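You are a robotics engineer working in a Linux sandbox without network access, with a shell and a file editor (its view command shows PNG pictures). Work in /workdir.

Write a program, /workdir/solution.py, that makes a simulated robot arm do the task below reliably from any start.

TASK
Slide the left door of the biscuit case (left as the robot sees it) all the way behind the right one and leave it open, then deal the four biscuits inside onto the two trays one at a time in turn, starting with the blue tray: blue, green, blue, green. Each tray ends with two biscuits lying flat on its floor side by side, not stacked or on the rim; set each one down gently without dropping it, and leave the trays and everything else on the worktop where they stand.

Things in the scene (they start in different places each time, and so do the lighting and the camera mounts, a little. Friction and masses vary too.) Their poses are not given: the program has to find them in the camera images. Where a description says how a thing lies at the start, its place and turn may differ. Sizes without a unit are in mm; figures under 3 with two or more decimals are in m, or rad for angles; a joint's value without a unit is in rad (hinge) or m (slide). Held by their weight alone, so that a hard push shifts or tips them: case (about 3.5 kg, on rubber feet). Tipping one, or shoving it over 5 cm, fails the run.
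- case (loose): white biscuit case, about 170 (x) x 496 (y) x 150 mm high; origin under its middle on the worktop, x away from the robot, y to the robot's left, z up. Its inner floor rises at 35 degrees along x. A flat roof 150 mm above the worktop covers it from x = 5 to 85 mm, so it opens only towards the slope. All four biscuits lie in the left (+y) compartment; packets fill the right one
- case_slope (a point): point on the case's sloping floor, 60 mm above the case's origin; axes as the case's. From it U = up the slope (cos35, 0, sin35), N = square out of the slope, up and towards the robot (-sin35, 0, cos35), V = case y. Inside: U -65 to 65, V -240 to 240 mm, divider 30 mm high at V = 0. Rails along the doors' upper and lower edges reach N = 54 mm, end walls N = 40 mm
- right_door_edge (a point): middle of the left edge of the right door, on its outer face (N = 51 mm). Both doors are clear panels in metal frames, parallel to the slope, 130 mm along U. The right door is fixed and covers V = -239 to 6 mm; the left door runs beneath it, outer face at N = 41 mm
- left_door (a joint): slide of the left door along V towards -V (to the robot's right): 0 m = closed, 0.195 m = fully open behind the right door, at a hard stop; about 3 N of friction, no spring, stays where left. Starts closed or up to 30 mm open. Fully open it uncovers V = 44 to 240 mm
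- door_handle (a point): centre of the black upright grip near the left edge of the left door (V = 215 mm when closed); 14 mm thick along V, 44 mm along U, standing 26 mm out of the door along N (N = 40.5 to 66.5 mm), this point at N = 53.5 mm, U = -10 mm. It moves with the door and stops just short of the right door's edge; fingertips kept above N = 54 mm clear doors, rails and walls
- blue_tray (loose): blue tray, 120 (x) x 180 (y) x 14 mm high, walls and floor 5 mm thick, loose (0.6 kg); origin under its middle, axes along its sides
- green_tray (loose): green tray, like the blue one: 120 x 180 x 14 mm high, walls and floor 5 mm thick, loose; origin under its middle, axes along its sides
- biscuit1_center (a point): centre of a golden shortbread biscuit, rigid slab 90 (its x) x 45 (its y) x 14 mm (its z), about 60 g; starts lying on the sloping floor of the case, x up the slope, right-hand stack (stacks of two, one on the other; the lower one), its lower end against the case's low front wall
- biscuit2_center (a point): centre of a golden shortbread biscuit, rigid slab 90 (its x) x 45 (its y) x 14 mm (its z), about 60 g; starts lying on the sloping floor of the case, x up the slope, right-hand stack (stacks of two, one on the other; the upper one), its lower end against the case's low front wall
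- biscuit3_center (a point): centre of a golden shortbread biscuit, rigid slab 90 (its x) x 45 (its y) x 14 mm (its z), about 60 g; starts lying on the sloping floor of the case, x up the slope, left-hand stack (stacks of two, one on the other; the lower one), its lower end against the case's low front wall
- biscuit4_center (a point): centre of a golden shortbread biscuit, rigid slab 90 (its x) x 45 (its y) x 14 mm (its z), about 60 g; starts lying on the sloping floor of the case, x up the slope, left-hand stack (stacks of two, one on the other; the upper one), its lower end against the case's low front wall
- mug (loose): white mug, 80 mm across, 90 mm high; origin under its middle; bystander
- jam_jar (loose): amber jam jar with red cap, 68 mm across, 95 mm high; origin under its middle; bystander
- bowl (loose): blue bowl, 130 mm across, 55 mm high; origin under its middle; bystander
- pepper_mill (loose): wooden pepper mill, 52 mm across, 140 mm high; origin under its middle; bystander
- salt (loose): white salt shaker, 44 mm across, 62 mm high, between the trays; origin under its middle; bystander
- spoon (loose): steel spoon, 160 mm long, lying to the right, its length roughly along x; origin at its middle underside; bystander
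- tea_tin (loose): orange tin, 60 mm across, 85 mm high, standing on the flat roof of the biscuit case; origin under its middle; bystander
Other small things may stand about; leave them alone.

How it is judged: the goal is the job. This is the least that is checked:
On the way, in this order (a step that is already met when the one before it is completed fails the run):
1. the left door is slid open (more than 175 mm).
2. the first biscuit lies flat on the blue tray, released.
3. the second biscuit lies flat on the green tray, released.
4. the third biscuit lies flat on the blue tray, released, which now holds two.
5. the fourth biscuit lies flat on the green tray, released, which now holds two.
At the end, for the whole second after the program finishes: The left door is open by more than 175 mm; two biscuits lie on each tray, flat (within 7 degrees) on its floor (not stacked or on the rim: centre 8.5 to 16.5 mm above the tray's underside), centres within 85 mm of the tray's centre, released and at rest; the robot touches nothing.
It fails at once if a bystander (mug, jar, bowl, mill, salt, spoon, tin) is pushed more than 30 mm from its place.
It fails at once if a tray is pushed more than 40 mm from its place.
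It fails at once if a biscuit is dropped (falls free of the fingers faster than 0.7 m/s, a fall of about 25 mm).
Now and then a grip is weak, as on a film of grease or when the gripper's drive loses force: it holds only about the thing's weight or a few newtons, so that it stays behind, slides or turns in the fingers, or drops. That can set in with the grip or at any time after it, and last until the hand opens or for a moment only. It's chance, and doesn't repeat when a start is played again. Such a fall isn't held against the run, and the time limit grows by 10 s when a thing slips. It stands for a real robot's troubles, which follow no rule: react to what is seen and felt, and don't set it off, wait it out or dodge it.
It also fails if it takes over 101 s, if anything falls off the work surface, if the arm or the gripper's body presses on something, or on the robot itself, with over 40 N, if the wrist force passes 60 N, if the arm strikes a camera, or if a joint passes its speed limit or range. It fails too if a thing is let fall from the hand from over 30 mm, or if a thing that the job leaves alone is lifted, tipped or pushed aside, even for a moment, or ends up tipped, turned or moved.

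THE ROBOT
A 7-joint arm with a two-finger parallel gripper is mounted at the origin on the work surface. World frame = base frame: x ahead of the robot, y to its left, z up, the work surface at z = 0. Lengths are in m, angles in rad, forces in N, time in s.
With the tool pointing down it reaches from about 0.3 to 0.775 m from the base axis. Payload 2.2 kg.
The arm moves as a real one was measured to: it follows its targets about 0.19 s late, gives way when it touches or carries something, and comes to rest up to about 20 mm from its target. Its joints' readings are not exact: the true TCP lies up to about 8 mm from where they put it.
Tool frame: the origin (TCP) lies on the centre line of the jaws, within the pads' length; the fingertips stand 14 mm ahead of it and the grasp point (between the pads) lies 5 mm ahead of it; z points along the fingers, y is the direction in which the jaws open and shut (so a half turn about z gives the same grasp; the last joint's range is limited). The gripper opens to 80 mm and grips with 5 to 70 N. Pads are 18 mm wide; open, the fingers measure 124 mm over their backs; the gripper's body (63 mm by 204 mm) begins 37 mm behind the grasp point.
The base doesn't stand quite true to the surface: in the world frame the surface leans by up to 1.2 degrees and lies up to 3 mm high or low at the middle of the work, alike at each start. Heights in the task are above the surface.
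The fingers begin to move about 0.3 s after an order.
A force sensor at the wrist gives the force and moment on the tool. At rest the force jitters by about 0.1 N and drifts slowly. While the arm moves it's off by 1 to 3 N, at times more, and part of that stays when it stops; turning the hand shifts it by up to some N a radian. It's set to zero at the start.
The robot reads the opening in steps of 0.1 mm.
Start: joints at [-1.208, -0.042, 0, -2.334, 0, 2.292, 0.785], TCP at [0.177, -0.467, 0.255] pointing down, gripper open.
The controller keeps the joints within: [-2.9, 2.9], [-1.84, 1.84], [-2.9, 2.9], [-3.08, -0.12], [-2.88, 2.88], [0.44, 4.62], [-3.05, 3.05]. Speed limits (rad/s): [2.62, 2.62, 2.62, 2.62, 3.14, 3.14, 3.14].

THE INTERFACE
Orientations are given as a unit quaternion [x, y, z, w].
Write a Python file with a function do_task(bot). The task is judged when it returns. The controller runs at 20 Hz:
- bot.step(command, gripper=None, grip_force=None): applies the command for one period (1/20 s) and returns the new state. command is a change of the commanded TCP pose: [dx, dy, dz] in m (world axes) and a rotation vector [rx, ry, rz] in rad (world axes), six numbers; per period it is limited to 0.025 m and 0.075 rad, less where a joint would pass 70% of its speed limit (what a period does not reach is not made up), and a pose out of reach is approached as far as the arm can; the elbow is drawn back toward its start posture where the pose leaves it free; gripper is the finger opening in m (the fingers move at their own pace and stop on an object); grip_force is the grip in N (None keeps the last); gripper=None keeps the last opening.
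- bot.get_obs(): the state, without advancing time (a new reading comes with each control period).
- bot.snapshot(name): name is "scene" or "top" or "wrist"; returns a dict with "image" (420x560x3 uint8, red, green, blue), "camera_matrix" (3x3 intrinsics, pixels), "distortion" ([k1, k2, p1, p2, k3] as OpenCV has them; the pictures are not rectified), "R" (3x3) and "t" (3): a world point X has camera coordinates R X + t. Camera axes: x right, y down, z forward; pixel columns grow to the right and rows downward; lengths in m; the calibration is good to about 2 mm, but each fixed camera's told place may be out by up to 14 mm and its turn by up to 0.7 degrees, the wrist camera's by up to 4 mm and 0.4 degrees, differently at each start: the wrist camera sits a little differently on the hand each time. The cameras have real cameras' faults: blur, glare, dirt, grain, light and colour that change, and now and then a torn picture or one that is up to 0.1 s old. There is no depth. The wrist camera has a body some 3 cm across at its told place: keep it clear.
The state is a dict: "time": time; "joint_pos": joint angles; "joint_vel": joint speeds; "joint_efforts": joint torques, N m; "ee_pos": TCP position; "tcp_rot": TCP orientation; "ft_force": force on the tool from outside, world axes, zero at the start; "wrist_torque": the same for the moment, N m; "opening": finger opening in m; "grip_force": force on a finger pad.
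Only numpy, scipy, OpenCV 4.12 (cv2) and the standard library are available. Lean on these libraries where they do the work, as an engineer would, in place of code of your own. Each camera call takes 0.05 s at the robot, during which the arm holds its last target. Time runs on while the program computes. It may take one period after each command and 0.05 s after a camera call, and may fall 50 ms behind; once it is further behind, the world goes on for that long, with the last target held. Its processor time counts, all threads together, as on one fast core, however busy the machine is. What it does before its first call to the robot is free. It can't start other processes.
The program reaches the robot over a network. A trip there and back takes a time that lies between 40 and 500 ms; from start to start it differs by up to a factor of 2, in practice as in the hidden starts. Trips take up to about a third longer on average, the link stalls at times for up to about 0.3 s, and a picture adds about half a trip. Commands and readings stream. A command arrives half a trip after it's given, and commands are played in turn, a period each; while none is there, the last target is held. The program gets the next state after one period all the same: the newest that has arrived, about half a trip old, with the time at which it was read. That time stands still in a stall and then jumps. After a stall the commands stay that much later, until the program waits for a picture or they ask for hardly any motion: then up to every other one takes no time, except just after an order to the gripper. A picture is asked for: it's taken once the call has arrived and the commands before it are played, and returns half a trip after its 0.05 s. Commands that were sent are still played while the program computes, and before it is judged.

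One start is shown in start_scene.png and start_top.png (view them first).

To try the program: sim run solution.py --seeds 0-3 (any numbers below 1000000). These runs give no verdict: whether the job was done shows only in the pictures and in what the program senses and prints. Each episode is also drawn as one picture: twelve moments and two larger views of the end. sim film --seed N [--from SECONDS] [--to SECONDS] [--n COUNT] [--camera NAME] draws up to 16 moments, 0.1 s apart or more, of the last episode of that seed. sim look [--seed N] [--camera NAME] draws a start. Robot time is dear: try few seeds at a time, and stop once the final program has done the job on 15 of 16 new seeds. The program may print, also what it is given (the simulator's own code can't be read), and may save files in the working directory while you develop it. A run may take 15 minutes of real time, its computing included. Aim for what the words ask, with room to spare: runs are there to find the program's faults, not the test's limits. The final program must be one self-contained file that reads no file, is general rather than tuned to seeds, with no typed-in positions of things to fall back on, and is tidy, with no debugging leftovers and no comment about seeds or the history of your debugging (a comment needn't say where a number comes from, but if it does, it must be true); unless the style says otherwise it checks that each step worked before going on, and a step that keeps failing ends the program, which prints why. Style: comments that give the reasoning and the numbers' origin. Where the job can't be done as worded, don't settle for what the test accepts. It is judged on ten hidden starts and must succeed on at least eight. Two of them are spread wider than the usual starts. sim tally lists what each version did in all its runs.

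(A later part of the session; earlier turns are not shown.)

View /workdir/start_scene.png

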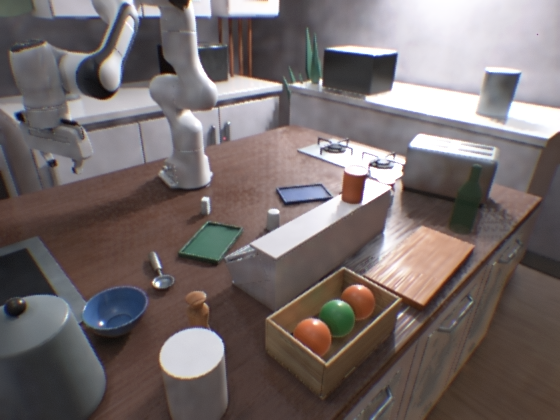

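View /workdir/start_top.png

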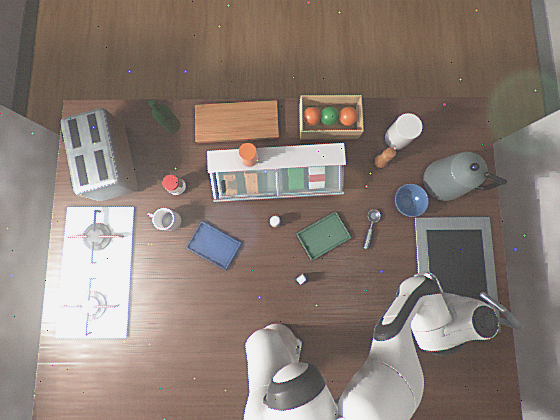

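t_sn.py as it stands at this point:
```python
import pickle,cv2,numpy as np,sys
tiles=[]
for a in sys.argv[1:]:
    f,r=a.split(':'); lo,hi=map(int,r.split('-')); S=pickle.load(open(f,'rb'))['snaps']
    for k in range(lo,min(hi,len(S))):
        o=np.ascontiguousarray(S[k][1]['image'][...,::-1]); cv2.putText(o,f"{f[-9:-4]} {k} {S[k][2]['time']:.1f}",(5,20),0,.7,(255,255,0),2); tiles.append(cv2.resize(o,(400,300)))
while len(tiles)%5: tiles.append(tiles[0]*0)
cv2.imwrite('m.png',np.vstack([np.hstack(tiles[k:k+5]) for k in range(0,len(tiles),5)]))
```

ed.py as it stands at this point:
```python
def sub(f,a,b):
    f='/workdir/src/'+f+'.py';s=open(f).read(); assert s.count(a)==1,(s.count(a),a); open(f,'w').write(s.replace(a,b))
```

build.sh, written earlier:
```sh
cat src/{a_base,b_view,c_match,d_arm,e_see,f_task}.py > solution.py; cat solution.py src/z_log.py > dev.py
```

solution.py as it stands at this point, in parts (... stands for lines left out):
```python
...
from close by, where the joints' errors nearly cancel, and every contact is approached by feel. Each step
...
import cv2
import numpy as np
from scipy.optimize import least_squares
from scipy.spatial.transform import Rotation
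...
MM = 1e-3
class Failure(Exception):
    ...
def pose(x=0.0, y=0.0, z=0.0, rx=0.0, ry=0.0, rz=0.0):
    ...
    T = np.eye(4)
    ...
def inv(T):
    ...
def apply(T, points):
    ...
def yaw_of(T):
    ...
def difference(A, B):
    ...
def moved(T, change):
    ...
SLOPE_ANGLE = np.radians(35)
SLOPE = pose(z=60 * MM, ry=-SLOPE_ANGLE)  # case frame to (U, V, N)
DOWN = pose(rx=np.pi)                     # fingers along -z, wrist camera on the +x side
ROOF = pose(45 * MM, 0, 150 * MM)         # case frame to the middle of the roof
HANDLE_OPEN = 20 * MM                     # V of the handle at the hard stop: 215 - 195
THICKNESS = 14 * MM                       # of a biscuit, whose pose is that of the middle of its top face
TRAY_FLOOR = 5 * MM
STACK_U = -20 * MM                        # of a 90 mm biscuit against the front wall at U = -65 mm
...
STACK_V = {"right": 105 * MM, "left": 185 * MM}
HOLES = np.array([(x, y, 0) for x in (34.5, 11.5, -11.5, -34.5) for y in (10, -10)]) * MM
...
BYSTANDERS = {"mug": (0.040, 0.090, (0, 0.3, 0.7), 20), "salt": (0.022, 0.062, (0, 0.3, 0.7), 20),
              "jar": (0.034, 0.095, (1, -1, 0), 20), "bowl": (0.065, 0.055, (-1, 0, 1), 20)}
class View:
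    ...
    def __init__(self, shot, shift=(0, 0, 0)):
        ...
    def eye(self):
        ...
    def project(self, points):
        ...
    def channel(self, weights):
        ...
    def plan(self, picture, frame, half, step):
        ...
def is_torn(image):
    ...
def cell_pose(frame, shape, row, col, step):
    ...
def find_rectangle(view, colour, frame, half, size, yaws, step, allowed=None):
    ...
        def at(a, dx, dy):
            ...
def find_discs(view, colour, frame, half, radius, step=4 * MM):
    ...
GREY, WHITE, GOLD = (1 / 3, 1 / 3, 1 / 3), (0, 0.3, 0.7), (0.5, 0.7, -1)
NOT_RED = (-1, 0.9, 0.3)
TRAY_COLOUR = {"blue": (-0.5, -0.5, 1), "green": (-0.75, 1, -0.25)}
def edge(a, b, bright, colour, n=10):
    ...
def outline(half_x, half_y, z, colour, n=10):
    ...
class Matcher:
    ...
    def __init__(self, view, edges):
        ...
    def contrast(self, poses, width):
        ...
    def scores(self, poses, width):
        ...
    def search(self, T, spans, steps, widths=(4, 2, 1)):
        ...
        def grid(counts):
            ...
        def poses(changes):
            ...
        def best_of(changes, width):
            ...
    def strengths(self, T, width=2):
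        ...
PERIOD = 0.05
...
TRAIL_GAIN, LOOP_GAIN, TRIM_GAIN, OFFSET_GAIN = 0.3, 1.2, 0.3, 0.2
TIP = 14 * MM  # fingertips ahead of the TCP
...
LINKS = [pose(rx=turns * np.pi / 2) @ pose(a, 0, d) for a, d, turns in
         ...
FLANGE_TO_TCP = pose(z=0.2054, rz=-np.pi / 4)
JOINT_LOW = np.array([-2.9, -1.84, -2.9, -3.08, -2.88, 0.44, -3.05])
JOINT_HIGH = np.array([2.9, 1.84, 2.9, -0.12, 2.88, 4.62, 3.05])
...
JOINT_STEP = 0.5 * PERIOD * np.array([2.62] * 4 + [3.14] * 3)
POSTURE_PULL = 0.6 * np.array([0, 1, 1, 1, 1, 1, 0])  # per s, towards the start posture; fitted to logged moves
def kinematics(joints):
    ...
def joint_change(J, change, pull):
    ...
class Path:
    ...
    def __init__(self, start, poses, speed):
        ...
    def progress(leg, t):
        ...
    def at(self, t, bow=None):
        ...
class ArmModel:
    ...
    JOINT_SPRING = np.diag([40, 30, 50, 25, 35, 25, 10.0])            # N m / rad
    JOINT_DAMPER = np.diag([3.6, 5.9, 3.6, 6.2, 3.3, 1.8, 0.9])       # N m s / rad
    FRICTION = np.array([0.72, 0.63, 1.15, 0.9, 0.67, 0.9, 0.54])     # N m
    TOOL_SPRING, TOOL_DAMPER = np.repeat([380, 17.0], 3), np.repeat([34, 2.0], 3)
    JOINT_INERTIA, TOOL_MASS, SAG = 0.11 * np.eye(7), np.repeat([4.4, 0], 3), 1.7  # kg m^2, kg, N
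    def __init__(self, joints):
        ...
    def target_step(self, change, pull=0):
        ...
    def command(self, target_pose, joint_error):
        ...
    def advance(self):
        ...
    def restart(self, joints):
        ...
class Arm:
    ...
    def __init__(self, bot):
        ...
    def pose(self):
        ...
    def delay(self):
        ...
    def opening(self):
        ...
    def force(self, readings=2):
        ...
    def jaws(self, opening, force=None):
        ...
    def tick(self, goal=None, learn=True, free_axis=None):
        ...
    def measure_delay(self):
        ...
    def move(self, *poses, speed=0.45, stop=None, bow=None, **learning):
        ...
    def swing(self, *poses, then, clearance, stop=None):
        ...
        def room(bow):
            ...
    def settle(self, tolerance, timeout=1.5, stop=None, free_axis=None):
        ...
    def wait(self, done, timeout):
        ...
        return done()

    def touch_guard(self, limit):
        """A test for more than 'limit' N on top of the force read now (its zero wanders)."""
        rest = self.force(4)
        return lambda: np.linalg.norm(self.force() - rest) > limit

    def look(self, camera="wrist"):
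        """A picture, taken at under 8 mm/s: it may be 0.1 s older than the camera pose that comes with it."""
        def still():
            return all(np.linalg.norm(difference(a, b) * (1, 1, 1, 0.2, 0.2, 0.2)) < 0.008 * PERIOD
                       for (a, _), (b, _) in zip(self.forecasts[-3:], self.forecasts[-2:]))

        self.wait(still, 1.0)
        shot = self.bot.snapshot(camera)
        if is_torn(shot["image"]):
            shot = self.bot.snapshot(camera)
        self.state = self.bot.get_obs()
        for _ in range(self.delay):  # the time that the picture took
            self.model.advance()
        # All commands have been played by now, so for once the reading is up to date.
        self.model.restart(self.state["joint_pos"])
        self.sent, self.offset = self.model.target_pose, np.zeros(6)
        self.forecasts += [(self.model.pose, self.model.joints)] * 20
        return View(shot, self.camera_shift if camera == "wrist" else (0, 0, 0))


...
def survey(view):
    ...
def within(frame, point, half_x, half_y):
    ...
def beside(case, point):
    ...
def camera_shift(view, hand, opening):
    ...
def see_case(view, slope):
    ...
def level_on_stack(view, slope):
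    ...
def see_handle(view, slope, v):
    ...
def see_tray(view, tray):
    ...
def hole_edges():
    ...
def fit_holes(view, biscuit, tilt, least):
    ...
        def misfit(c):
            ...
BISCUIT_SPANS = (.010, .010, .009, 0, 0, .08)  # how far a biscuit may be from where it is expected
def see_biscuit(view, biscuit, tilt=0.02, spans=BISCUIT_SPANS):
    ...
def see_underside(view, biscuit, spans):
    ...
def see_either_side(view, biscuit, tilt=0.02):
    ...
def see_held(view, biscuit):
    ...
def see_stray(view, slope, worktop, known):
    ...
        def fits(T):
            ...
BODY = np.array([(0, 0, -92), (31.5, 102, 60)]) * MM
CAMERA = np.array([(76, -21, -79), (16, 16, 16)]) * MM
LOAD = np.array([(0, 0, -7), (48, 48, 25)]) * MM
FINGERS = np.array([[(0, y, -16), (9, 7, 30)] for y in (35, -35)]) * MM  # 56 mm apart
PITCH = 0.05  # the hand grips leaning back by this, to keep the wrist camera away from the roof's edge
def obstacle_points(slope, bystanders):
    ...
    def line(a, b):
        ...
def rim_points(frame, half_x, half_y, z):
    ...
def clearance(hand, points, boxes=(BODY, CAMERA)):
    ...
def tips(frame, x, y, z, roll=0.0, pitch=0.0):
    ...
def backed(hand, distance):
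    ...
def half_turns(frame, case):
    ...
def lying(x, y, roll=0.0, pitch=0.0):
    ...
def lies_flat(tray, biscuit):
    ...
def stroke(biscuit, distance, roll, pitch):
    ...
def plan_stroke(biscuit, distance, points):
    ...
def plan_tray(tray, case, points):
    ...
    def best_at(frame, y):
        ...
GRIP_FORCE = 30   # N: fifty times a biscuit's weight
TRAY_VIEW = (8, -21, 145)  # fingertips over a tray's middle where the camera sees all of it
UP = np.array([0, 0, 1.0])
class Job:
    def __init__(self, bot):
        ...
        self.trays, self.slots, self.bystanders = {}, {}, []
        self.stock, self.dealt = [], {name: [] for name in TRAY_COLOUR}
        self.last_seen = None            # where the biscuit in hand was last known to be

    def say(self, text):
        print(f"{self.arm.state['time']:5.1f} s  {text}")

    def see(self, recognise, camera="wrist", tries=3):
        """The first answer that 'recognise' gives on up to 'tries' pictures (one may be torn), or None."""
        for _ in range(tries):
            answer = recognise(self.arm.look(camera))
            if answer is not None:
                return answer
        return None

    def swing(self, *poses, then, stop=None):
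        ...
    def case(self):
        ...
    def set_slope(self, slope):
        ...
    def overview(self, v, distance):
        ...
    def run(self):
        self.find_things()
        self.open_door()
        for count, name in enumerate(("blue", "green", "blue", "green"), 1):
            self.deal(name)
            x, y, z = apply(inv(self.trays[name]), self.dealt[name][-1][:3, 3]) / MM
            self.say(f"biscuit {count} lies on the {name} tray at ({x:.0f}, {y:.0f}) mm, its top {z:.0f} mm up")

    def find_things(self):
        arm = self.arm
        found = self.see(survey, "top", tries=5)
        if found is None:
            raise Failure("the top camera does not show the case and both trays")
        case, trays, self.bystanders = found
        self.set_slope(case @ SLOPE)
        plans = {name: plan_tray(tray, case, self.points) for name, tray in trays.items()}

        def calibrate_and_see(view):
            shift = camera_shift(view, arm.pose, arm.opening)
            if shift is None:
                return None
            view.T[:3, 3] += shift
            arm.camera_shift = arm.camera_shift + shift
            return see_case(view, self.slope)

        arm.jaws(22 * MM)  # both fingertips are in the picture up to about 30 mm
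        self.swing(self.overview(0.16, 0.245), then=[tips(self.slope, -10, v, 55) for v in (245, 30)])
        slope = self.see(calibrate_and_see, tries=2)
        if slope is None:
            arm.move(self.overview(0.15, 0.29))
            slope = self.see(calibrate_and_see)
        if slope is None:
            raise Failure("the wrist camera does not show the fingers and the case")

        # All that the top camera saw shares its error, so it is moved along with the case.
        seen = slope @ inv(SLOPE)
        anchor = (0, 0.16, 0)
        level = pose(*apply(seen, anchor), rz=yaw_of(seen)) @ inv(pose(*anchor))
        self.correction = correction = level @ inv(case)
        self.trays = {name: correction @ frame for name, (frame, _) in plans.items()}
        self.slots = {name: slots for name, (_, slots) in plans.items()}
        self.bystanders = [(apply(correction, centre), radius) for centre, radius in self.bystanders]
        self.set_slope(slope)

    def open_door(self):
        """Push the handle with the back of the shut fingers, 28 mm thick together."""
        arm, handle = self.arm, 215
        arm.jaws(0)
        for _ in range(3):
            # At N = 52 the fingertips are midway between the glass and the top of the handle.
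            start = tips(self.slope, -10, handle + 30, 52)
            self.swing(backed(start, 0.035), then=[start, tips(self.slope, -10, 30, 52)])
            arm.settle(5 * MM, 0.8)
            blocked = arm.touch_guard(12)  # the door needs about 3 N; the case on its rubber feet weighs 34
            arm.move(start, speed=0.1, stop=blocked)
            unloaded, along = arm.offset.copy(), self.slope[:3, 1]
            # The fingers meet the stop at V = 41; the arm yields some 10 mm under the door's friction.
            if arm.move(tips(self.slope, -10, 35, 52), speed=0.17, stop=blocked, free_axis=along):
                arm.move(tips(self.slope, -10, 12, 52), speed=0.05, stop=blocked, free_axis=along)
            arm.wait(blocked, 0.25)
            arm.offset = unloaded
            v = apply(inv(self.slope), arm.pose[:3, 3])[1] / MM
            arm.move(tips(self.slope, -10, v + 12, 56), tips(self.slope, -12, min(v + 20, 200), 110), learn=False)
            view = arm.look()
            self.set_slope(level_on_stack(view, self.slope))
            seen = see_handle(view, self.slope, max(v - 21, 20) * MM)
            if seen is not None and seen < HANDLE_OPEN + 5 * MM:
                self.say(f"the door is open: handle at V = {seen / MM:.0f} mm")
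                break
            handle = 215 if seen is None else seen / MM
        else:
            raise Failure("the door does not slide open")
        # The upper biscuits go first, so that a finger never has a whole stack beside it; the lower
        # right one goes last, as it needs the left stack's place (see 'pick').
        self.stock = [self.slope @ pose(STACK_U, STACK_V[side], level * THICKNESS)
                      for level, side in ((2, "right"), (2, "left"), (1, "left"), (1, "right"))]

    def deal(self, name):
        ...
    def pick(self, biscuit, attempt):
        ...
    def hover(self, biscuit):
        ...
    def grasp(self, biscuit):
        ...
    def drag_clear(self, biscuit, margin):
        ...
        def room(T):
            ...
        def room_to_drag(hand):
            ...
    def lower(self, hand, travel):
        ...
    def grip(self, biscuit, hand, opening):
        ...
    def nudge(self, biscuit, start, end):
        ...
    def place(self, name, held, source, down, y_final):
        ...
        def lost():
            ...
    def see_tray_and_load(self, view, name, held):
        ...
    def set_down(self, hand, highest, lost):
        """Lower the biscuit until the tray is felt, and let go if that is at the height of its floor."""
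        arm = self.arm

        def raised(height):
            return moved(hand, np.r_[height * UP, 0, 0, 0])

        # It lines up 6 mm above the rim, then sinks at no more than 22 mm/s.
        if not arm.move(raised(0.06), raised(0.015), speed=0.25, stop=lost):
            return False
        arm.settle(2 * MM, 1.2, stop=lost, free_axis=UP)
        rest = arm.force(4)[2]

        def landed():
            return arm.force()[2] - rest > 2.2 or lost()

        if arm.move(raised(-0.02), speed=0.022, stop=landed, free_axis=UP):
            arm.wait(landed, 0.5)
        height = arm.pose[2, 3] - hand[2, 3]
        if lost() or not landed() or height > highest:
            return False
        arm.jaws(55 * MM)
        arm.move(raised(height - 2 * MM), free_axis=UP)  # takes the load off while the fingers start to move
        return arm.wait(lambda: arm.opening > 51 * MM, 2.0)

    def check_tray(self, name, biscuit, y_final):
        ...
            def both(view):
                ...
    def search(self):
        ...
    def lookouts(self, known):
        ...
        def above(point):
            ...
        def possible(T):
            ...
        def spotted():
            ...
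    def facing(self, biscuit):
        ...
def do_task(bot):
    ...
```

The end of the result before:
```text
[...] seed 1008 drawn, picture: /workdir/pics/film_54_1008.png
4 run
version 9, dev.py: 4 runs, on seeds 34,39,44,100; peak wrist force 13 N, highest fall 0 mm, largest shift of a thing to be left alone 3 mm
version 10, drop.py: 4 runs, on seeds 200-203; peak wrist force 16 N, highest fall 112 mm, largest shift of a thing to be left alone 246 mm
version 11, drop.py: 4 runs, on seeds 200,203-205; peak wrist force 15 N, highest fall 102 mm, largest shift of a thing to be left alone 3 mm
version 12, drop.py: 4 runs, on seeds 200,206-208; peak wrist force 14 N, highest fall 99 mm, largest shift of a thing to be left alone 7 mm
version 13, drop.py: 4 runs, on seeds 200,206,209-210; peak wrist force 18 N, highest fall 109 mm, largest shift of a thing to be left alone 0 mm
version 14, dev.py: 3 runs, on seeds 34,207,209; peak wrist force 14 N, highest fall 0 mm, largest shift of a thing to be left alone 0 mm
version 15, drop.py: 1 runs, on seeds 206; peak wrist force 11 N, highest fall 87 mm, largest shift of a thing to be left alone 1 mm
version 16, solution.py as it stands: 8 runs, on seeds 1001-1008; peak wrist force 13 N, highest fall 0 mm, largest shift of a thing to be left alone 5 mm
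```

```bash
cd /workdir && sim run dev.py --seeds 1008 | tee out.txt; python3 t_sn.py $(grep -o 'd/r_[0-9]*.pkl' out.txt):0-10
```

View /workdir/pics/film_54_1008.png

View /workdir/m.png

```text
seed 1008: ran (79.03 s, 2.23 s of it while the program computed)
  peaks (forces smoothed over 0.04 s; joint_speed as a share of its limit): {'wrist_N': 10.55, 'joint_speed': 0.58}
  printed:
     10.3 s  the door is open: handle at V = 20 mm
     11.7 s     grip roll -0.07 room 1.5
     13.5 s     lowered [ 0.2  1.1 -0.7] dF 1.9
     16.9 s     held [  0.3   0.    5.3  73.9 -44.9   3.7]
     23.0 s  biscuit 1 lies on the blue tray at (2, 33) mm, its top 19 mm up
     26.2 s     grip roll -0.00 room 12.3
     28.4 s     lowered [-0.6  0.6 -0.7] dF 1.4
     32.3 s     held [ -1.7  -0.3   9.2   4.2 -62.5  -6.2]
     38.3 s     lowered [-0.3  0.3 -0.6] dF 1.7
     41.7 s  biscuit 2 lies on the green tray at (1, 38) mm, its top 20 mm up
     44.6 s     grip roll -0.00 room 8.7
     46.9 s     lowered [ 0.1  0.5 -1.1] dF 2.6
     50.6 s     held [  1.2   0.1   3.6  -3.8 -40.3  -3.6]
     55.7 s  biscuit 3 lies on the blue tray at (3, -37) mm, its top 19 mm up
     62.0 s     lowered [ 1.6 -0.4  0.9] dF 0.9
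     65.5 s     grip roll -0.00 room 4.9
     67.5 s     lowered [-0.  -0.3 -1. ] dF 1.1
     71.2 s     held [  1.6  -0.2   3.6  -9.  -48.4  -5.1]
     77.4 s  biscuit 4 lies on the green tray at (1, -35) mm, its top 19 mm up
    saved d/r_18972000033.pkl delay [5, 4, 5, 5, 9, 5, 4, 5, 6]
seed 1008 drawn, picture: /workdir/pics/film_55_1008.png
1 run
```

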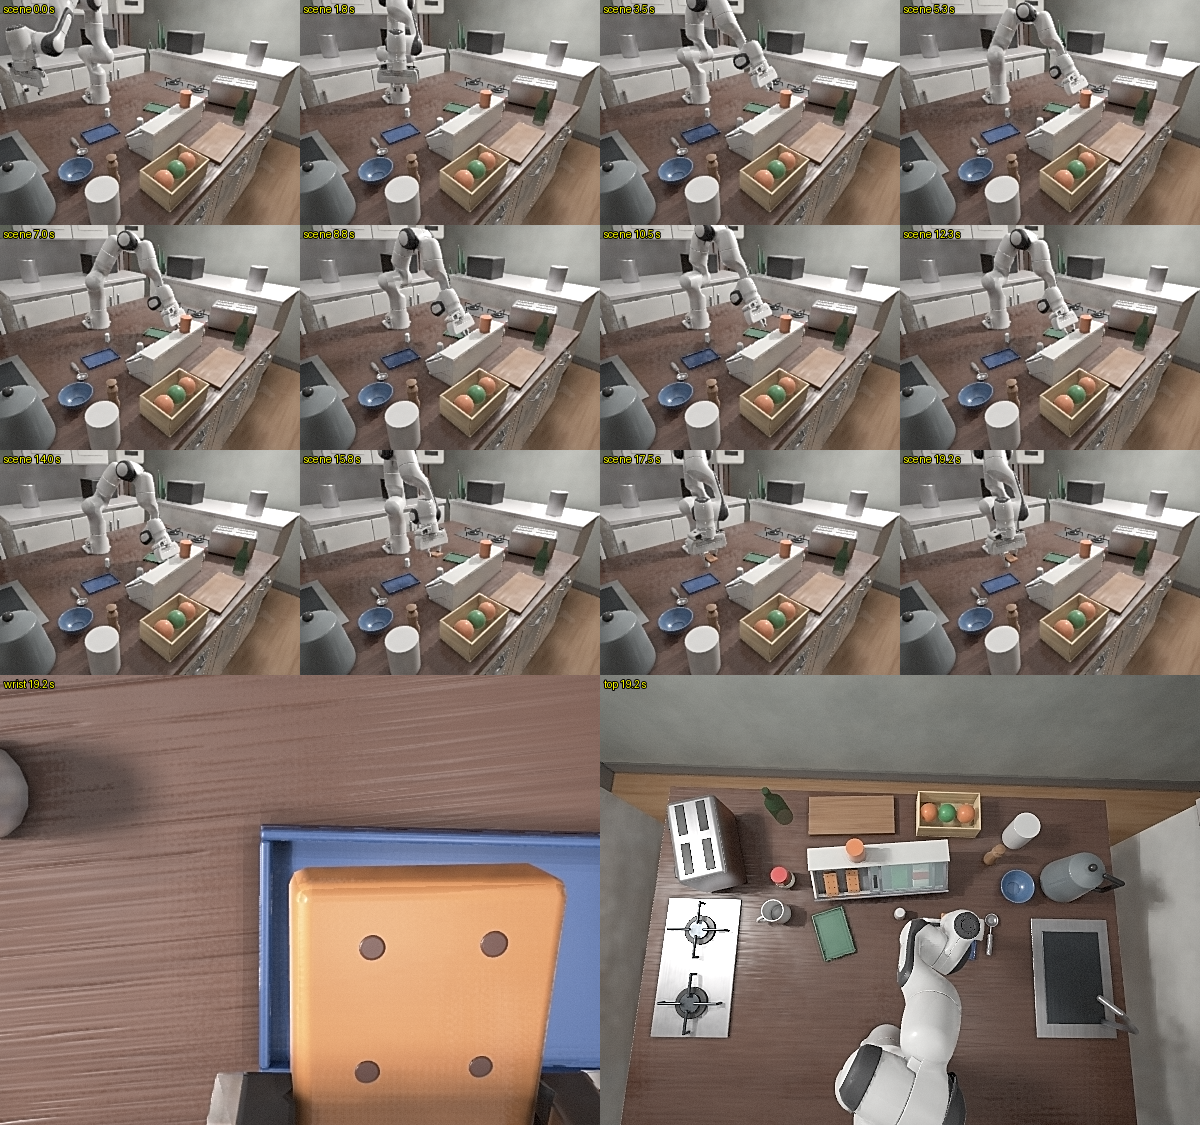

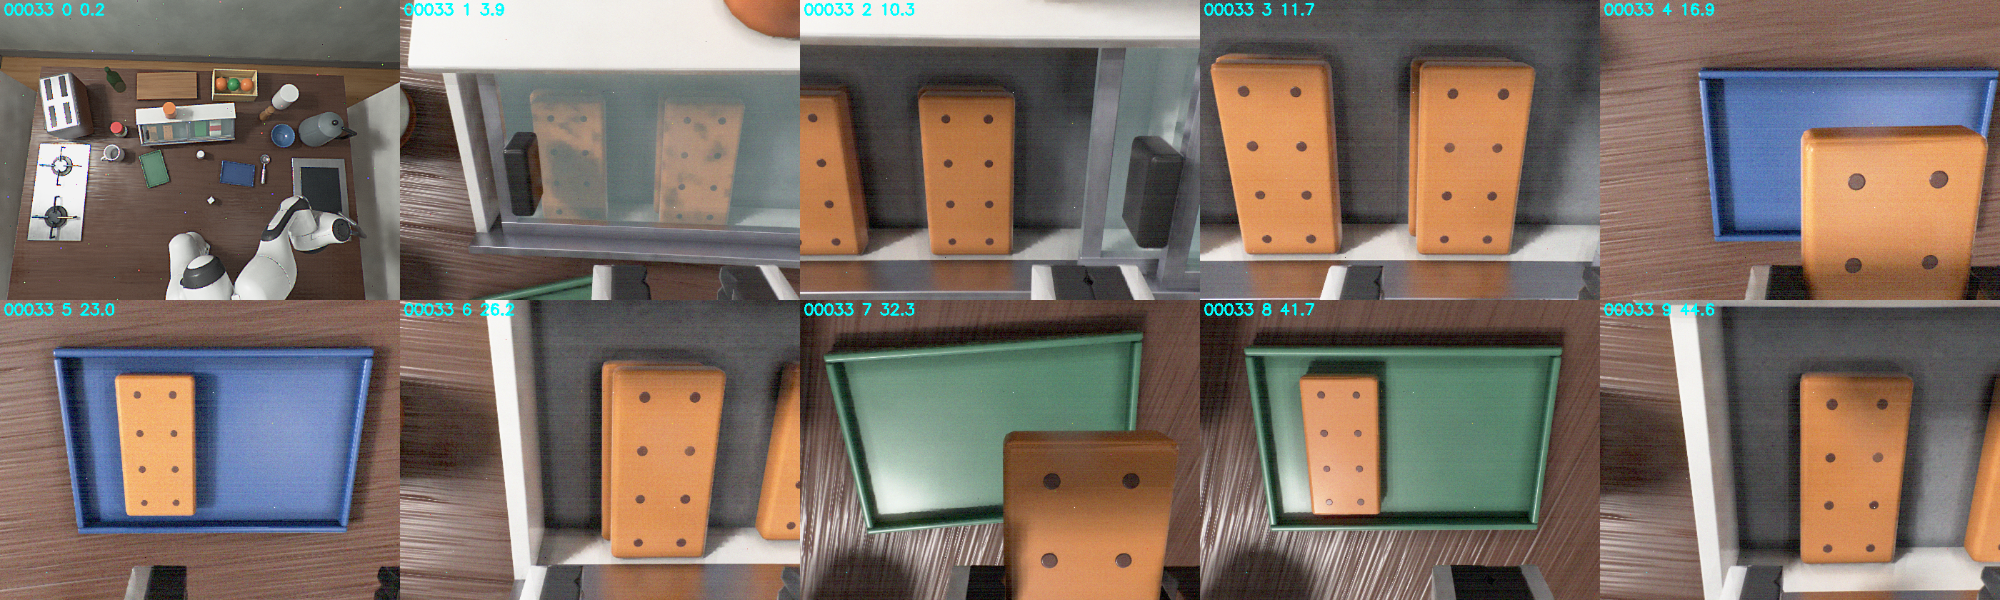

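```bash
cd /workdir && cat > t_corr.py <<'E'
import pickle,glob,cv2,numpy as np,sys,os
exec(open('solution.py').read())
np.set_printoptions(precision=0,suppress=True,linewidth=200)
A=[]
for f in sorted(glob.glob('d/r_*.pkl'),key=os.path.getmtime)[-36:]:
    S=pickle.load(open(f,'rb'))['snaps']
    k0=max(k for k in range(3) if S[k][0]=='top')
    case,trays,_=survey(View(S[k0][1])); slope=see_case(View(S[k0+1][1],S[k0+3][3]),case@SLOPE)
    if slope is None: print(f,'nocase'); continue
    seen=slope@inv(SLOPE); an=(0,.16,0); C=pose(*apply(seen,an),rz=yaw_of(seen))@inv(pose(*an))@inv(case); d=apply(seen,an)-apply(case,an)
    out=[]
    for n,T in trays.items():
        for nm,sh,o,shift,_ in S:
            if nm=='wrist' and o['opening']>.05 and np.linalg.norm(o['ee_pos'][:2]-T[:2,3])<.06 and .14<o['ee_pos'][2]<.19:
                H=np.eye(4); H[:3,:3]=Rotation.from_quat(o['tcp_rot']).as_matrix(); H[:3,3]=o['ee_pos']
                t=see_tray(View(sh,shift),H@DOWN@pose(-.008,.021,-.159))
                if t is not None: out.append(np.r_[(t-C@T)[:3,3],t[:3,3]-T[:3,3]-d,(t-T)[:3,3]]*1000); A.append(np.r_[out[-1],T[1,3]>0]); break
    print(f[-9:],int(yaw_of(C)*1000),d*1000,*out)
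A=np.array(A)
for s in (0,1): B=A[A[:,-1]==s,:-1]; print(B.mean(0),B.std(0),np.abs(B).max(0))
E
python3 t_corr.py
```

```text
95606.pkl 4 [18. -2. 11.] [ 5.  5. -4.  4.  4. -4. 23.  2.  7.] [-1. -1. -8.  1. -1. -8. 19. -4.  3.]
28248.pkl 21 [-0. 11. 11.] [ 3.  8. -3.  3.  5. -3.  3. 15.  8.] [-2. -3. -8.  6. -7. -8.  6.  4.  3.]
94966.pkl 12 [ 1.  3. 14.] [ 4.  5. -5.  4.  2. -5.  5.  5.  9.] [ -1.   2. -10.   3.  -0. -10.   4.   3.   4.]
67324.pkl 1 [ 8. -9. 10.] [  2.  -2.  -2.   2.  -3.  -2.  10. -12.   7.] [ -3.  -6.  -9.  -3.  -6.  -9.   5. -15.   0.]
63645.pkl 14 [  7. -11.  10.] [  0.   2.  -1.  -2.  -1.  -1.   5. -12.   8.]
01905.pkl 21 [-5.  4.  7.] [ -6.  -7.  -6.   2. -13.  -6.  -3.  -9.   1.] [ 4.  1.  1. -1. -5.  1. -6. -1.  7.]
97969.pkl 17 [-4.  9. 10.] [ 0. -4. -6.  6. -9. -6.  2.  0.  3.] [ 7. -0. -1.  5. -4. -1.  2.  5.  8.]
73034.pkl 10 [9. 7. 7.] [ -8.  -7.  -7.  -4. -10.  -7.   6.  -2.   1.]
71542.pkl 15 [ 5.  4. 10.] [ 1.  8. -1. -1.  3. -1.  4.  7.  9.] [-6. -3. -7.  1. -6. -7.  5. -2.  3.]
81123.pkl 9 [9. 8. 7.] [ 0. -2. -1. -0. -4. -1.  9.  5.  6.] [ -8.  -8.  -6.  -4. -10.  -6.   5.  -2.   1.]
26700.pkl 16 [  7. -11.   9.] [  0.   4.  -1.  -2.   0.  -1.   4. -10.   9.] [ -6.  -9.  -7.   1. -11.  -7.   8. -22.   2.]
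39421.pkl 3 [10. 23. 11.] [-2. -6. -8. -0. -7. -8. 10. 16.  3.] [ 0.  4. -2. -0.  4. -2. 10. 27.  9.]
00045.pkl 2 [11. 23. 11.] [-2. -7. -8. -1. -7. -8. 10. 16.  3.] [-0.  4. -2. -1.  3. -2. 10. 26.  9.]
88666.pkl 9 [-3.  0.  9.] [ -8.  -9.  -6.  -4. -11.  -6.  -7. -11.   3.] [ 2.  1. -2.  1. -0. -2. -2. -0.  7.]
12485.pkl 6 [10. 13. 10.] [ 1. -2. -2.  1. -3. -2. 11. 10.  9.] [ -4.  -9.  -7.  -2. -10.  -7.   9.   3.   3.]
89233.pkl 11 [ 1.  3. 13.] [ 4.  3. -5.  4.  0. -5.  5.  4.  8.] [-1.  2. -9.  2. -1. -9.  4.  3.  4.]
15976.pkl 10 [10. 13. 12.]
04013.pkl 7 [ 7. -9. 12.] [ 0.  4. -4. -1.  2. -4.  6. -7.  8.] [ -4.  -6. -10.  -1.  -8. -10.   5. -16.   2.]
03447.pkl 10 [-2.  5. 11.] [ 5.  5. -3.  4.  2. -3.  2.  7.  8.] [-5. -7. -7.  0. -9. -7. -2. -4.  4.]
72159.pkl 4 [  8. -17.  11.] [  4.   5.  -3.   4.   3.  -3.  12. -14.   8.] [ -5.  -7. -10.  -3.  -8. -10.   5. -25.   1.]
28654.pkl 11 [10. 12. 12.]
05102.pkl 4 [  8. -17.  11.] [  4.   5.  -3.   4.   3.  -3.  12. -14.   8.] [ -6.  -7. -10.  -3.  -8. -10.   5. -25.   1.]
70456.pkl 10 [ 1. -5. 11.] [ 4.  8. -2.  2.  5. -2.  3.  0.  8.] [ -5.  -5.  -8.  -0.  -7.  -8.   1. -12.   2.]
25411.pkl 13 [-4. 13. 11.] [-1.  2. -4. -0. -1. -4. -4. 12.  7.] [ -8.  -8.  -9.  -2. -11.  -9.  -6.   2.   2.]
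10057.pkl 10 [ 8.  1. 13.] [-1. 12. -6. -3.  9. -6.  5.  9.  7.] [-1. -1. -9.  1. -2. -9.  9. -2.  4.]
53027.pkl 1 [18.  3.  7.] [ 3. -0.  0.  2. -0.  0. 20.  3.  7.] [-3. -4. -6. -3. -4. -6. 15. -1.  1.]
08764.pkl 10 [11.  2. 10.] [ -6. -12.  -5.  -1. -13.  -5.  10. -11.   5.]
02718.pkl 11 [10. 12. 12.] [ -3.  -5. -10.   3.  -8. -10.  13.   5.   2.] [ 4.  4. -4.  4.  1. -4. 14. 14.  8.]
75708.pkl 12 [ 6. 26.  8.] [-4. -4. -3. -1. -6. -3.  5. 19.  4.] [ 2.  4.  2.  0.  2.  2.  6. 28. 10.]
36561.pkl 10 [10. 13. 12.] [ -3.  -6. -10.   3.  -8. -10.  13.   4.   2.] [ 4.  4. -4.  4.  1. -4. 14. 14.  8.]
26968.pkl 9 [ 2. 20. 11.] [ -4.  -9.  -9.   1. -11.  -9.   2.   9.   2.] [ 2.  2. -1.  1.  0. -1.  3. 20. 10.]
16338.pkl 10 [11.  2. 10.] [ -6. -12.  -6.  -1. -13.  -6.  10. -11.   5.]
12901.pkl 0 [18.  3.  7.] [ 2. -1.  0.  2. -1.  0. 20.  3.  7.] [-3. -4. -6. -3. -4. -6. 15. -1.  1.]
96543.pkl 9 [ 2. 20. 11.] [ -4.  -9.  -9.   1. -11.  -9.   2.   9.   3.] [ 2.  2. -1.  1.  0. -1.  3. 21. 10.]
30779.pkl 6 [10. 13. 10.] [ 1. -2. -2.  1. -3. -2. 11. 10.  9.] [ -4.  -9.  -8.  -2. -11.  -8.   8.   2.   2.]
00033.pkl 9 [-13.  -1.   9.] [ -7.  -5.  -7.  -3.  -7.  -7. -15.  -8.   2.] [  3.   6.  -1.   3.   4.  -1. -10.   3.   8.]
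[-4. -6. -8. -0. -8. -8.  5. -3.  3.] [ 2.  3.  2.  3.  3.  2.  7. 11.  1.] [ 8. 12. 10.  6. 13. 10. 19. 25.  5.]
[ 2.  3. -2.  1.  1. -2.  7.  6.  8.] [ 2.  3.  2.  2.  3.  2.  7. 11.  1.] [ 7. 12.  6.  5.  9.  6. 23. 28. 10.]
```

```bash
cd /workdir && cat > t_arr.py <<'E'
import pickle,glob,cv2,numpy as np,sys,os
exec(open('solution.py').read())
np.set_printoptions(precision=0,suppress=True,linewidth=200)
for f in sorted(glob.glob('d/r_*.pkl'),key=os.path.getmtime)[-25:]:
    D=pickle.load(open(f,'rb')); L=D['log']
    print(f[-9:],np.array([np.linalg.norm(L[s[4]-1][0][:3,3]-s[2]['ee_pos'])*1000 for s in D['snaps'] if s[4]]))
np.set_printoptions(precision=2)
for l in L:
    o=l[1]
    if 14.3<o['time']<17.8: print(round(o['time'],2),np.round(l[0][:3,3]*1000),np.round(np.array(o['ee_pos'])*1000),np.round(l[3][:3]*1000),np.array(o['joint_pos']),l[6])
E
python3 t_arr.py
```

```text
39421.pkl [11.  5.  2.  6.  2. 10.  5.  6.  5.  5.  6. 10.  2.  2. 39. 34.  4.  3.  2.  2.]
00045.pkl [9. 2. 3. 3. 3. 4. 2. 5. 2. 4. 7. 3. 6. 2. 3. 3.]
88666.pkl [2. 4. 3. 4. 5. 1. 3. 2. 2. 7. 6. 3. 2. 3. 2.]
12485.pkl [3. 6. 5. 2. 5. 1. 1. 5. 1. 3. 5. 1. 7. 3. 7.]
89233.pkl [3. 5. 5. 2. 3. 2. 2. 2. 4. 3. 3. 3. 2. 6. 4. 3.]
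15976.pkl [  2.   6.   5.   4.   3.   3.   3.   3.   3.   2.   2.   5.   5. 112. 107.]
04013.pkl [3. 4. 1. 1. 1. 3. 1. 4. 2. 0. 3. 2. 2. 2. 2. 2. 3. 2.]
03447.pkl [ 3.  5.  5.  3.  2.  2.  3.  3.  3.  2.  2.  1.  6.  1.  4.  5.  5. 18.  3.  4.  6.  2.  4.  4.]
72159.pkl [3. 5. 5. 1. 1. 3. 4. 5. 4. 6. 6. 6. 5. 0. 1. 4. 2. 2. 6. 3. 6. 2. 1. 4. 4. 2.]
28654.pkl [ 2.  6.  6.  1.  2.  4.  5.  4.  7. 10. 10. 10.  7.  7.  8.  7.  6.  8.  9.  9.  8.]
05102.pkl [3. 5. 4. 2. 2. 2. 1. 5. 2. 2. 4. 5. 3. 6. 1. 1. 5. 3. 2.]
70456.pkl [1. 3. 3. 2. 3. 3. 2. 4. 4. 4. 4. 3. 2. 2. 2. 2. 5. 5. 2. 5.]
25411.pkl [3. 4. 2. 2. 4. 1. 3. 2. 4. 4. 1. 1. 4. 1. 2. 4. 5. 4. 6.]
10057.pkl [3. 3. 2. 2. 1. 4. 2. 4. 2. 2. 2. 4. 2. 3. 3. 4. 2.]
53027.pkl [3. 6. 4. 1. 5. 1. 5. 1. 5. 2. 2. 3. 1. 2. 3. 2. 2.]
08764.pkl [2. 3. 3. 5. 5. 4. 2. 3. 3. 4. 2. 0. 7. 4. 7. 4. 7. 4. 7. 4. 7.]
02718.pkl [2. 6. 5. 3. 5. 4. 3. 4. 1. 2. 2. 2. 8. 4. 7. 6. 4. 2. 1. 2. 7. 7. 3. 2. 0. 2. 9. 3. 8.]
75708.pkl [3. 4. 3. 9. 5. 5. 5. 1. 3. 4. 3. 2. 2. 1. 5. 6. 1. 4.]
36561.pkl [2. 6. 6. 4. 6. 4. 3. 3. 1. 1. 2. 1. 3. 1. 4. 6. 2. 3.]
26968.pkl [3. 5. 4. 3. 5. 4. 5. 4. 5. 1. 3. 1. 1. 4. 6. 5. 6. 4. 2.]
16338.pkl [2. 4. 3. 5. 5. 4. 2. 3. 3. 4. 2. 2. 2. 2. 5. 2. 5. 3. 5. 3. 5.]
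12901.pkl [3. 6. 4. 3. 5. 6. 4. 5. 3. 2. 4. 2. 3. 2. 3.]
96543.pkl [3. 5. 6. 4. 3. 3. 4. 6. 2. 3. 2. 4. 6. 3. 1.]
30779.pkl [3. 5. 5. 2. 3. 1. 2. 5. 3. 4. 5. 5. 2. 4. 1. 7. 3. 4.]
00033.pkl [ 2.  3.  4. 19.  4.  2.  3.  4.  4.  1.  6.  3.  6.  2.  1.]
14.33 [565. 136. 104.] [578. 137.  84.] [-0.  2. -0.] [ 0.58  0.62 -0.25 -2.36  0.26  3.62  0.85] [ 0.58  0.61 -0.25 -2.36  0.26  3.61  0.84]
14.38 [559. 135. 113.] [578. 137.  84.] [-0.  2. -0.] [ 0.58  0.62 -0.25 -2.36  0.26  3.62  0.85] [ 0.58  0.6  -0.25 -2.36  0.26  3.61  0.84]
14.43 [553. 135. 123.] [578. 137.  84.] [-0.  2. -0.] [ 0.58  0.62 -0.25 -2.36  0.26  3.62  0.85] [ 0.59  0.59 -0.26 -2.38  0.26  3.61  0.84]
14.47 [547. 134. 133.] [578. 137.  84.] [-0.  2. -0.] [ 0.58  0.62 -0.25 -2.36  0.26  3.62  0.85] [ 0.61  0.56 -0.27 -2.4   0.26  3.61  0.84]
14.53 [540. 134. 143.] [578. 137.  85.] [-0.  2. -0.] [ 0.58  0.61 -0.25 -2.36  0.26  3.62  0.85] [ 0.63  0.53 -0.3  -2.43  0.28  3.6   0.84]
14.57 [534. 132. 153.] [578. 137.  87.] [-0.  2. -0.] [ 0.58  0.61 -0.25 -2.36  0.26  3.62  0.85] [ 0.67  0.49 -0.32 -2.46  0.29  3.59  0.83]
14.63 [528. 129. 161.] [575. 136.  94.] [-0.  2. -0.] [ 0.59  0.59 -0.27 -2.38  0.26  3.62  0.85] [ 0.7   0.45 -0.35 -2.49  0.31  3.57  0.81]
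14.68 [522. 123. 167.] [573. 135. 100.] [-0.  2. -0.] [ 0.61  0.57 -0.28 -2.39  0.27  3.62  0.84] [ 0.73  0.41 -0.37 -2.51  0.33  3.56  0.79]
14.73 [517. 114. 171.] [568. 134. 112.] [-0.  2. -0.] [ 0.64  0.54 -0.31 -2.42  0.29  3.61  0.83] [ 0.76  0.37 -0.39 -2.54  0.35  3.54  0.77]
14.78 [513. 103. 172.] [562. 134. 124.] [-0.  2. -0.] [ 0.68  0.5  -0.33 -2.45  0.31  3.6   0.81] [ 0.77  0.33 -0.4  -2.57  0.36  3.53  0.75]
14.83 [508.  90. 172.] [556. 134. 135.] [-0.  2. -0.] [ 0.71  0.46 -0.35 -2.48  0.33  3.59  0.79] [ 0.77  0.3  -0.42 -2.59  0.36  3.51  0.73]
14.88 [504.  76. 172.] [550. 134. 145.] [-1.  2. -0.] [ 0.73  0.42 -0.37 -2.5   0.35  3.58  0.77] [ 0.77  0.27 -0.43 -2.61  0.36  3.49  0.71]
14.92 [498.  59. 172.] [544. 132. 153.] [-1.  2. -0.] [ 0.75  0.38 -0.39 -2.52  0.36  3.56  0.76] [ 0.75  0.24 -0.43 -2.63  0.36  3.46  0.7 ]
14.97 [492.  42. 171.] [537. 128. 161.] [-1.  2. -0.] [ 0.77  0.34 -0.41 -2.55  0.37  3.54  0.73] [ 0.72  0.21 -0.44 -2.65  0.34  3.44  0.69]
15.03 [486.  23. 171.] [530. 119. 167.] [-1.  2. -1.] [ 0.77  0.3  -0.42 -2.58  0.37  3.51  0.71] [ 0.69  0.18 -0.44 -2.67  0.32  3.4   0.67]
15.08 [480.   3. 171.] [522. 106. 170.] [-1.  2. -1.] [ 0.77  0.26 -0.44 -2.61  0.37  3.48  0.7 ] [ 0.65  0.15 -0.45 -2.69  0.29  3.37  0.66]
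15.12 [478.  -3. 171.] [517.  94. 171.] [-1.  2. -1.] [ 0.75  0.23 -0.45 -2.63  0.37  3.46  0.68] [ 0.61  0.12 -0.45 -2.7   0.26  3.32  0.65]
15.18 [476. -10. 171.] [512.  79. 170.] [-1.  2. -1.] [ 0.73  0.2  -0.46 -2.65  0.35  3.43  0.67] [ 0.57  0.09 -0.45 -2.72  0.24  3.29  0.64]
15.23 [470. -28. 171.] [505.  59. 169.] [-1.  2. -1.] [ 0.69  0.17 -0.47 -2.67  0.33  3.39  0.65] [ 0.54  0.07 -0.45 -2.73  0.24  3.26  0.61]
15.28 [463. -49. 170.] [500.  42. 169.] [-1.  2. -1.] [ 0.67  0.14 -0.49 -2.69  0.3   3.36  0.64] [ 0.5   0.05 -0.45 -2.74  0.22  3.24  0.59]
15.33 [456. -70. 170.] [496.  27. 170.] [-1.  2. -1.] [ 0.64  0.12 -0.51 -2.7   0.25  3.33  0.64] [ 0.48  0.03 -0.46 -2.74  0.22  3.2   0.57]
15.38 [449. -92. 170.] [493.  18. 171.] [-1.  2. -1.] [ 0.62  0.1  -0.51 -2.71  0.22  3.31  0.64] [ 0.44  0.01 -0.46 -2.74  0.21  3.15  0.55]
15.43 [ 442. -113.  170.] [489.   8. 173.] [-1.  2. -1.] [ 0.59  0.08 -0.52 -2.72  0.19  3.29  0.65] [ 0.41 -0.01 -0.47 -2.74  0.19  3.1   0.53]
15.48 [ 435. -133.  169.] [484.   0. 173.] [-1.  2. -1.] [ 0.58  0.06 -0.52 -2.73  0.19  3.26  0.63] [ 0.37 -0.03 -0.49 -2.74  0.16  3.04  0.51]
15.53 [ 429. -153.  169.] [479.  -9. 172.] [-1.  2. -1.] [ 0.57  0.04 -0.54 -2.73  0.18  3.22  0.62] [ 0.33 -0.04 -0.51 -2.74  0.14  2.99  0.49]
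15.57 [ 423. -172.  169.] [475. -19. 170.] [-1.  2. -1.] [ 0.55  0.03 -0.55 -2.73  0.18  3.18  0.6 ] [ 0.3  -0.05 -0.54 -2.73  0.12  2.93  0.46]
15.63 [ 417. -190.  169.] [467. -38. 168.] [-1.  2. -1.] [ 0.52  0.01 -0.57 -2.73  0.16  3.12  0.58] [ 0.27 -0.06 -0.56 -2.71  0.1   2.88  0.43]
15.68 [ 412. -206.  168.] [461. -55. 167.] [-1.  2. -1.] [ 0.49  0.   -0.59 -2.73  0.14  3.08  0.56] [ 0.24 -0.06 -0.59 -2.69  0.09  2.83  0.41]
15.73 [ 407. -221.  168.] [453. -82. 166.] [-1.  2. -1.] [ 0.45 -0.02 -0.61 -2.72  0.12  3.01  0.53] [ 0.22 -0.05 -0.6  -2.67  0.08  2.78  0.38]
15.78 [ 403. -234.  168.] [ 445. -105.  167.] [-1.  2. -1.] [ 0.41 -0.03 -0.63 -2.71  0.11  2.96  0.49] [ 0.2  -0.05 -0.62 -2.65  0.08  2.74  0.36]
15.83 [ 399. -244.  168.] [ 439. -126.  168.] [-1.  2. -1.] [ 0.37 -0.03 -0.65 -2.69  0.1   2.9   0.46] [ 0.18 -0.03 -0.63 -2.62  0.07  2.7   0.35]
15.88 [ 396. -253.  168.] [ 434. -142.  170.] [-1.  2. -1.] [ 0.34 -0.04 -0.66 -2.68  0.09  2.86  0.44] [ 0.16 -0.02 -0.64 -2.6   0.07  2.67  0.33]
15.93 [ 394. -259.  168.] [ 428. -161.  172.] [-1.  2. -1.] [ 0.3  -0.04 -0.67 -2.65  0.08  2.8   0.41] [ 0.14 -0.   -0.64 -2.58  0.07  2.64  0.32]
15.98 [ 393. -262.  168.] [ 424. -175.  174.] [-2.  2. -1.] [ 0.27 -0.04 -0.67 -2.63  0.08  2.75  0.39] [ 0.12  0.02 -0.64 -2.55  0.06  2.61  0.31]
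16.03 [ 393. -263.  168.] [ 421. -187.  175.] [-2.  2. -1.] [ 0.25 -0.03 -0.68 -2.61  0.08  2.71  0.37] [ 0.11  0.03 -0.64 -2.54  0.06  2.59  0.3 ]
16.07 [ 393. -263.  168.] [ 418. -197.  176.] [-2.  2. -1.] [ 0.23 -0.02 -0.68 -2.59  0.08  2.68  0.36] [ 0.1   0.04 -0.64 -2.52  0.06  2.58  0.29]
16.13 [ 393. -263.  168.] [ 414. -209.  176.] [-2.  2. -1.] [ 0.2  -0.01 -0.68 -2.57  0.08  2.65  0.34] [ 0.09  0.05 -0.64 -2.51  0.06  2.57  0.28]
16.18 [ 393. -263.  168.] [ 411. -219.  175.] [-2.  2. -1.] [ 0.18  0.   -0.68 -2.56  0.08  2.63  0.33] [ 0.08  0.06 -0.64 -2.51  0.06  2.56  0.28]
16.23 [ 393. -263.  168.] [ 408. -226.  174.] [-2.  2. -1.] [ 0.17  0.01 -0.68 -2.54  0.07  2.61  0.32] [ 0.08  0.06 -0.64 -2.5   0.06  2.55  0.28]
16.28 [ 393. -263.  168.] [ 406. -233.  173.] [-2.  2. -1.] [ 0.15  0.03 -0.67 -2.53  0.07  2.6   0.31] [ 0.08  0.06 -0.64 -2.5   0.06  2.55  0.28]
16.33 [ 393. -263.  168.] [ 405. -237.  171.] [-2.  2. -1.] [ 0.14  0.03 -0.67 -2.53  0.07  2.59  0.31] [ 0.07  0.06 -0.64 -2.5   0.06  2.55  0.28]
16.38 [ 393. -263.  168.] [ 404. -239.  170.] [-2.  2. -1.] [ 0.12  0.04 -0.66 -2.52  0.07  2.59  0.3 ] [ 0.06  0.06 -0.63 -2.5   0.06  2.54  0.28]
16.43 [ 393. -263.  168.] [ 404. -239.  169.] [-2.  2. -1.] [ 0.11  0.04 -0.65 -2.52  0.07  2.58  0.3 ] [ 0.05  0.06 -0.62 -2.49  0.06  2.54  0.28]
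16.48 [ 393. -263.  168.] [ 404. -239.  169.] [-2.  2. -1.] [ 0.1   0.05 -0.64 -2.52  0.07  2.58  0.3 ] [ 0.04  0.06 -0.62 -2.49  0.06  2.54  0.28]
16.52 [ 393. -263.  168.] [ 404. -239.  168.] [-2.  2. -1.] [ 0.09  0.05 -0.62 -2.52  0.07  2.58  0.3 ] [ 0.03  0.07 -0.61 -2.49  0.06  2.54  0.28]
16.58 [ 393. -263.  168.] [ 403. -240.  168.] [-2.  2. -1.] [ 0.08  0.05 -0.61 -2.51  0.07  2.58  0.3 ] [ 0.02  0.07 -0.6  -2.49  0.06  2.54  0.27]
16.63 [ 393. -263.  168.] [ 403. -240.  168.] [-2.  2. -1.] [ 0.07  0.05 -0.6  -2.51  0.07  2.58  0.3 ] [ 0.02  0.07 -0.59 -2.49  0.06  2.54  0.27]
16.68 [ 393. -263.  168.] [ 402. -241.  168.] [-2.  2. -1.] [ 0.06  0.05 -0.59 -2.51  0.07  2.57  0.3 ] [ 0.01  0.07 -0.58 -2.49  0.05  2.54  0.27]
16.73 [ 393. -263.  168.] [ 402. -243.  168.] [-2.  2. -1.] [ 0.04  0.05 -0.58 -2.51  0.07  2.57  0.3 ] [-0.    0.07 -0.58 -2.49  0.05  2.54  0.27]
17.18 [ 393. -262.  166.] [ 400. -245.  168.] [0. 0. 0.] [-0.02  0.05 -0.52 -2.51  0.06  2.57  0.3 ] [-0.    0.05 -0.54 -2.51  0.06  2.57  0.3 ]
17.23 [ 392. -259.  162.] [ 400. -245.  168.] [-0. -0.  0.] [-0.02  0.05 -0.52 -2.51  0.06  2.57  0.3 ] [-0.01  0.05 -0.54 -2.51  0.06  2.56  0.29]
17.28 [ 392. -255.  156.] [ 400. -245.  168.] [-0. -0.  0.] [-0.02  0.05 -0.52 -2.51  0.06  2.57  0.3 ] [-0.02  0.06 -0.54 -2.5   0.06  2.56  0.28]
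17.31 [ 391. -250.  148.] [ 400. -245.  168.] [-0. -0.  0.] [-0.02  0.05 -0.52 -2.51  0.06  2.57  0.3 ] [-0.03  0.07 -0.54 -2.5   0.06  2.56  0.27]
17.38 [ 390. -244.  139.] [ 399. -247.  168.] [-0. -0.  0.] [-0.03  0.05 -0.52 -2.51  0.06  2.56  0.3 ] [-0.04  0.08 -0.54 -2.5   0.06  2.56  0.27]
17.43 [ 389. -238.  129.] [ 397. -252.  167.] [-0. -0.  0.] [-0.04  0.05 -0.52 -2.5   0.06  2.56  0.28] [-0.04  0.09 -0.54 -2.5   0.06  2.58  0.27]
17.48 [ 388. -231.  120.] [ 393. -258.  166.] [ 0. -0.  0.] [-0.05  0.06 -0.52 -2.5   0.06  2.55  0.27] [-0.04  0.1  -0.53 -2.52  0.06  2.62  0.27]
17.53 [ 387. -225.  110.] [ 390. -263.  163.] [0. 0. 0.] [-0.07  0.07 -0.52 -2.5   0.06  2.56  0.27] [-0.04  0.12 -0.51 -2.54  0.07  2.67  0.27]
17.58 [ 386. -219.  102.] [ 388. -264.  159.] [ 0.  0. -0.] [-0.08  0.08 -0.51 -2.5   0.06  2.57  0.27] [-0.04  0.13 -0.49 -2.56  0.08  2.72  0.28]
17.63 [ 385. -215.   94.] [ 389. -261.  153.] [ 0.  0. -0.] [-0.08  0.09 -0.5  -2.52  0.06  2.61  0.27] [-0.04  0.15 -0.47 -2.59  0.09  2.77  0.3 ]
17.68 [ 384. -211.   86.] [ 389. -255.  147.] [ 0.  0. -0.] [-0.08  0.09 -0.48 -2.54  0.06  2.65  0.27] [-0.04  0.16 -0.45 -2.61  0.1   2.81  0.31]
17.73 [ 384. -209.   77.] [ 390. -245.  137.] [ 0.  0. -0.] [-0.08  0.11 -0.46 -2.56  0.06  2.7   0.29] [-0.05  0.17 -0.43 -2.63  0.11  2.85  0.32]
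17.78 [ 384. -209.   70.] [ 389. -233.  124.] [ 0. -0. -0.] [-0.08  0.12 -0.43 -2.59  0.07  2.76  0.31] [-0.06  0.19 -0.41 -2.64  0.13  2.88  0.32]
```

```bash
cd /workdir && cat > e16.py <<'E'
from ed import sub
sub('d_arm','''    def look(self, camera="wrist"):
        """A picture, taken at under 8 mm/s''','''    def look(self, camera="wrist"):
        """A picture from the goal. Near a singular posture the controller drops part of a move, so that
        the arm stops short; then it goes the rest of the way and looks again."""
        view = self.picture(camera)
        for _ in range(2):
            goal, error = self.goal, difference(self.goal, self.pose)
            if np.linalg.norm(error[:3]) < 15 * MM and np.linalg.norm(error[3:]) < 0.1:
                break
            self.goal = self.trail = self.model.pose
            self.move(goal, speed=0.2)
            view = self.picture(camera)
        return view

    def picture(self, camera):
        """A picture, taken at under 8 mm/s''')
sub('f_task','arm.settle(5 * MM, 0.8)','arm.settle(5 * MM, 2.5)')
sub('f_task','arm.settle(2 * MM, 1.2, stop=lost','arm.settle(2 * MM, 2.5, stop=lost')
sub('f_task','''    def find_things(self):
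        arm = self.arm
        found = self.see(survey, "top", tries=5)
        if found is None:
            raise Failure("the top camera does not show the case and both trays")
        case, trays, self.bystanders = found
''','''    def layout(self):
        """What 'survey' finds, once two pictures agree to two pixels: a small tear can pass unnoticed."""
        earlier = []
        for _ in range(6):
            found = survey(self.arm.look("top"))
            if found is not None:
                places = np.array([T[:2, 3] for T in (found[0], *found[1].values())])
                if any(np.abs(places - other).max() < 7 * MM for other in earlier):
                    return found
                earlier.append(places)
        raise Failure("the top camera does not show the case and both trays")

    def find_things(self):
        arm = self.arm
        case, trays, self.bystanders = self.layout()
''')
sub('f_task','''    def see(self, recognise, camera="wrist", tries=3):
        """The first answer that 'recognise' gives on up to 'tries' pictures (one may be torn), or None."""''','''    def see(self, recognise, tries=3):
        """The first answer that 'recognise' gives on up to 'tries' wrist pictures, or None."""''')
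sub('f_task','recognise(self.arm.look(camera))','recognise(self.arm.look())')
E
python3 e16.py; cat > src/z_short.py <<'E'

# development only: withholds part of the first carry, as the controller does near a singularity
_pl=Job.place; _st=_Bot.step; _Q={'k':None}
def _p2(self,*a):
    if _Q['k'] is None: _Q['k']=0
    return _pl(self,*a)
def _s2(s,c,**k):
    if _Q['k'] is not None:
        _Q['k']+=1
        if 22<=_Q['k']<27: c=np.array(c)*0.1
    return _st(s,c,**k)
Job.place=_p2; _Bot.step=_s2
_dl=Job.deal
def _d2(self,n):
    _dl(self,n); raise Failure('test over')
Job.deal=_d2
E
bash build.sh; cat dev.py src/z_short.py > short.py; sim run short.py --seeds 1008 | tee out.txt; sed -i 's/\[-25:\]/[-1:]/; /^for l in L/,$d' t_arr.py; python3 t_arr.py
```

```text
seed 1008: ran (26.55 s, 1.16 s of it while the program computed)
  peaks (forces smoothed over 0.04 s; joint_speed as a share of its limit): {'wrist_N': 10.31, 'joint_speed': 0.58}
  printed:
     10.6 s  the door is open: handle at V = 20 mm
     12.0 s     grip roll -0.07 room 1.4
     14.0 s     lowered [0.6 0.6 0.6] dF 1.6
     18.9 s     held [  0.8  -0.4   1.8  -0.3 -34.7  -3.3]
     25.0 s  stopped: test over
    saved d/r_19107574106.pkl delay [5, 2, 7]
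seed 1008 drawn, picture: /workdir/pics/film_56_1008.png
1 run
74106.pkl [ 3.  5.  4. 95.  5.  3.]
```

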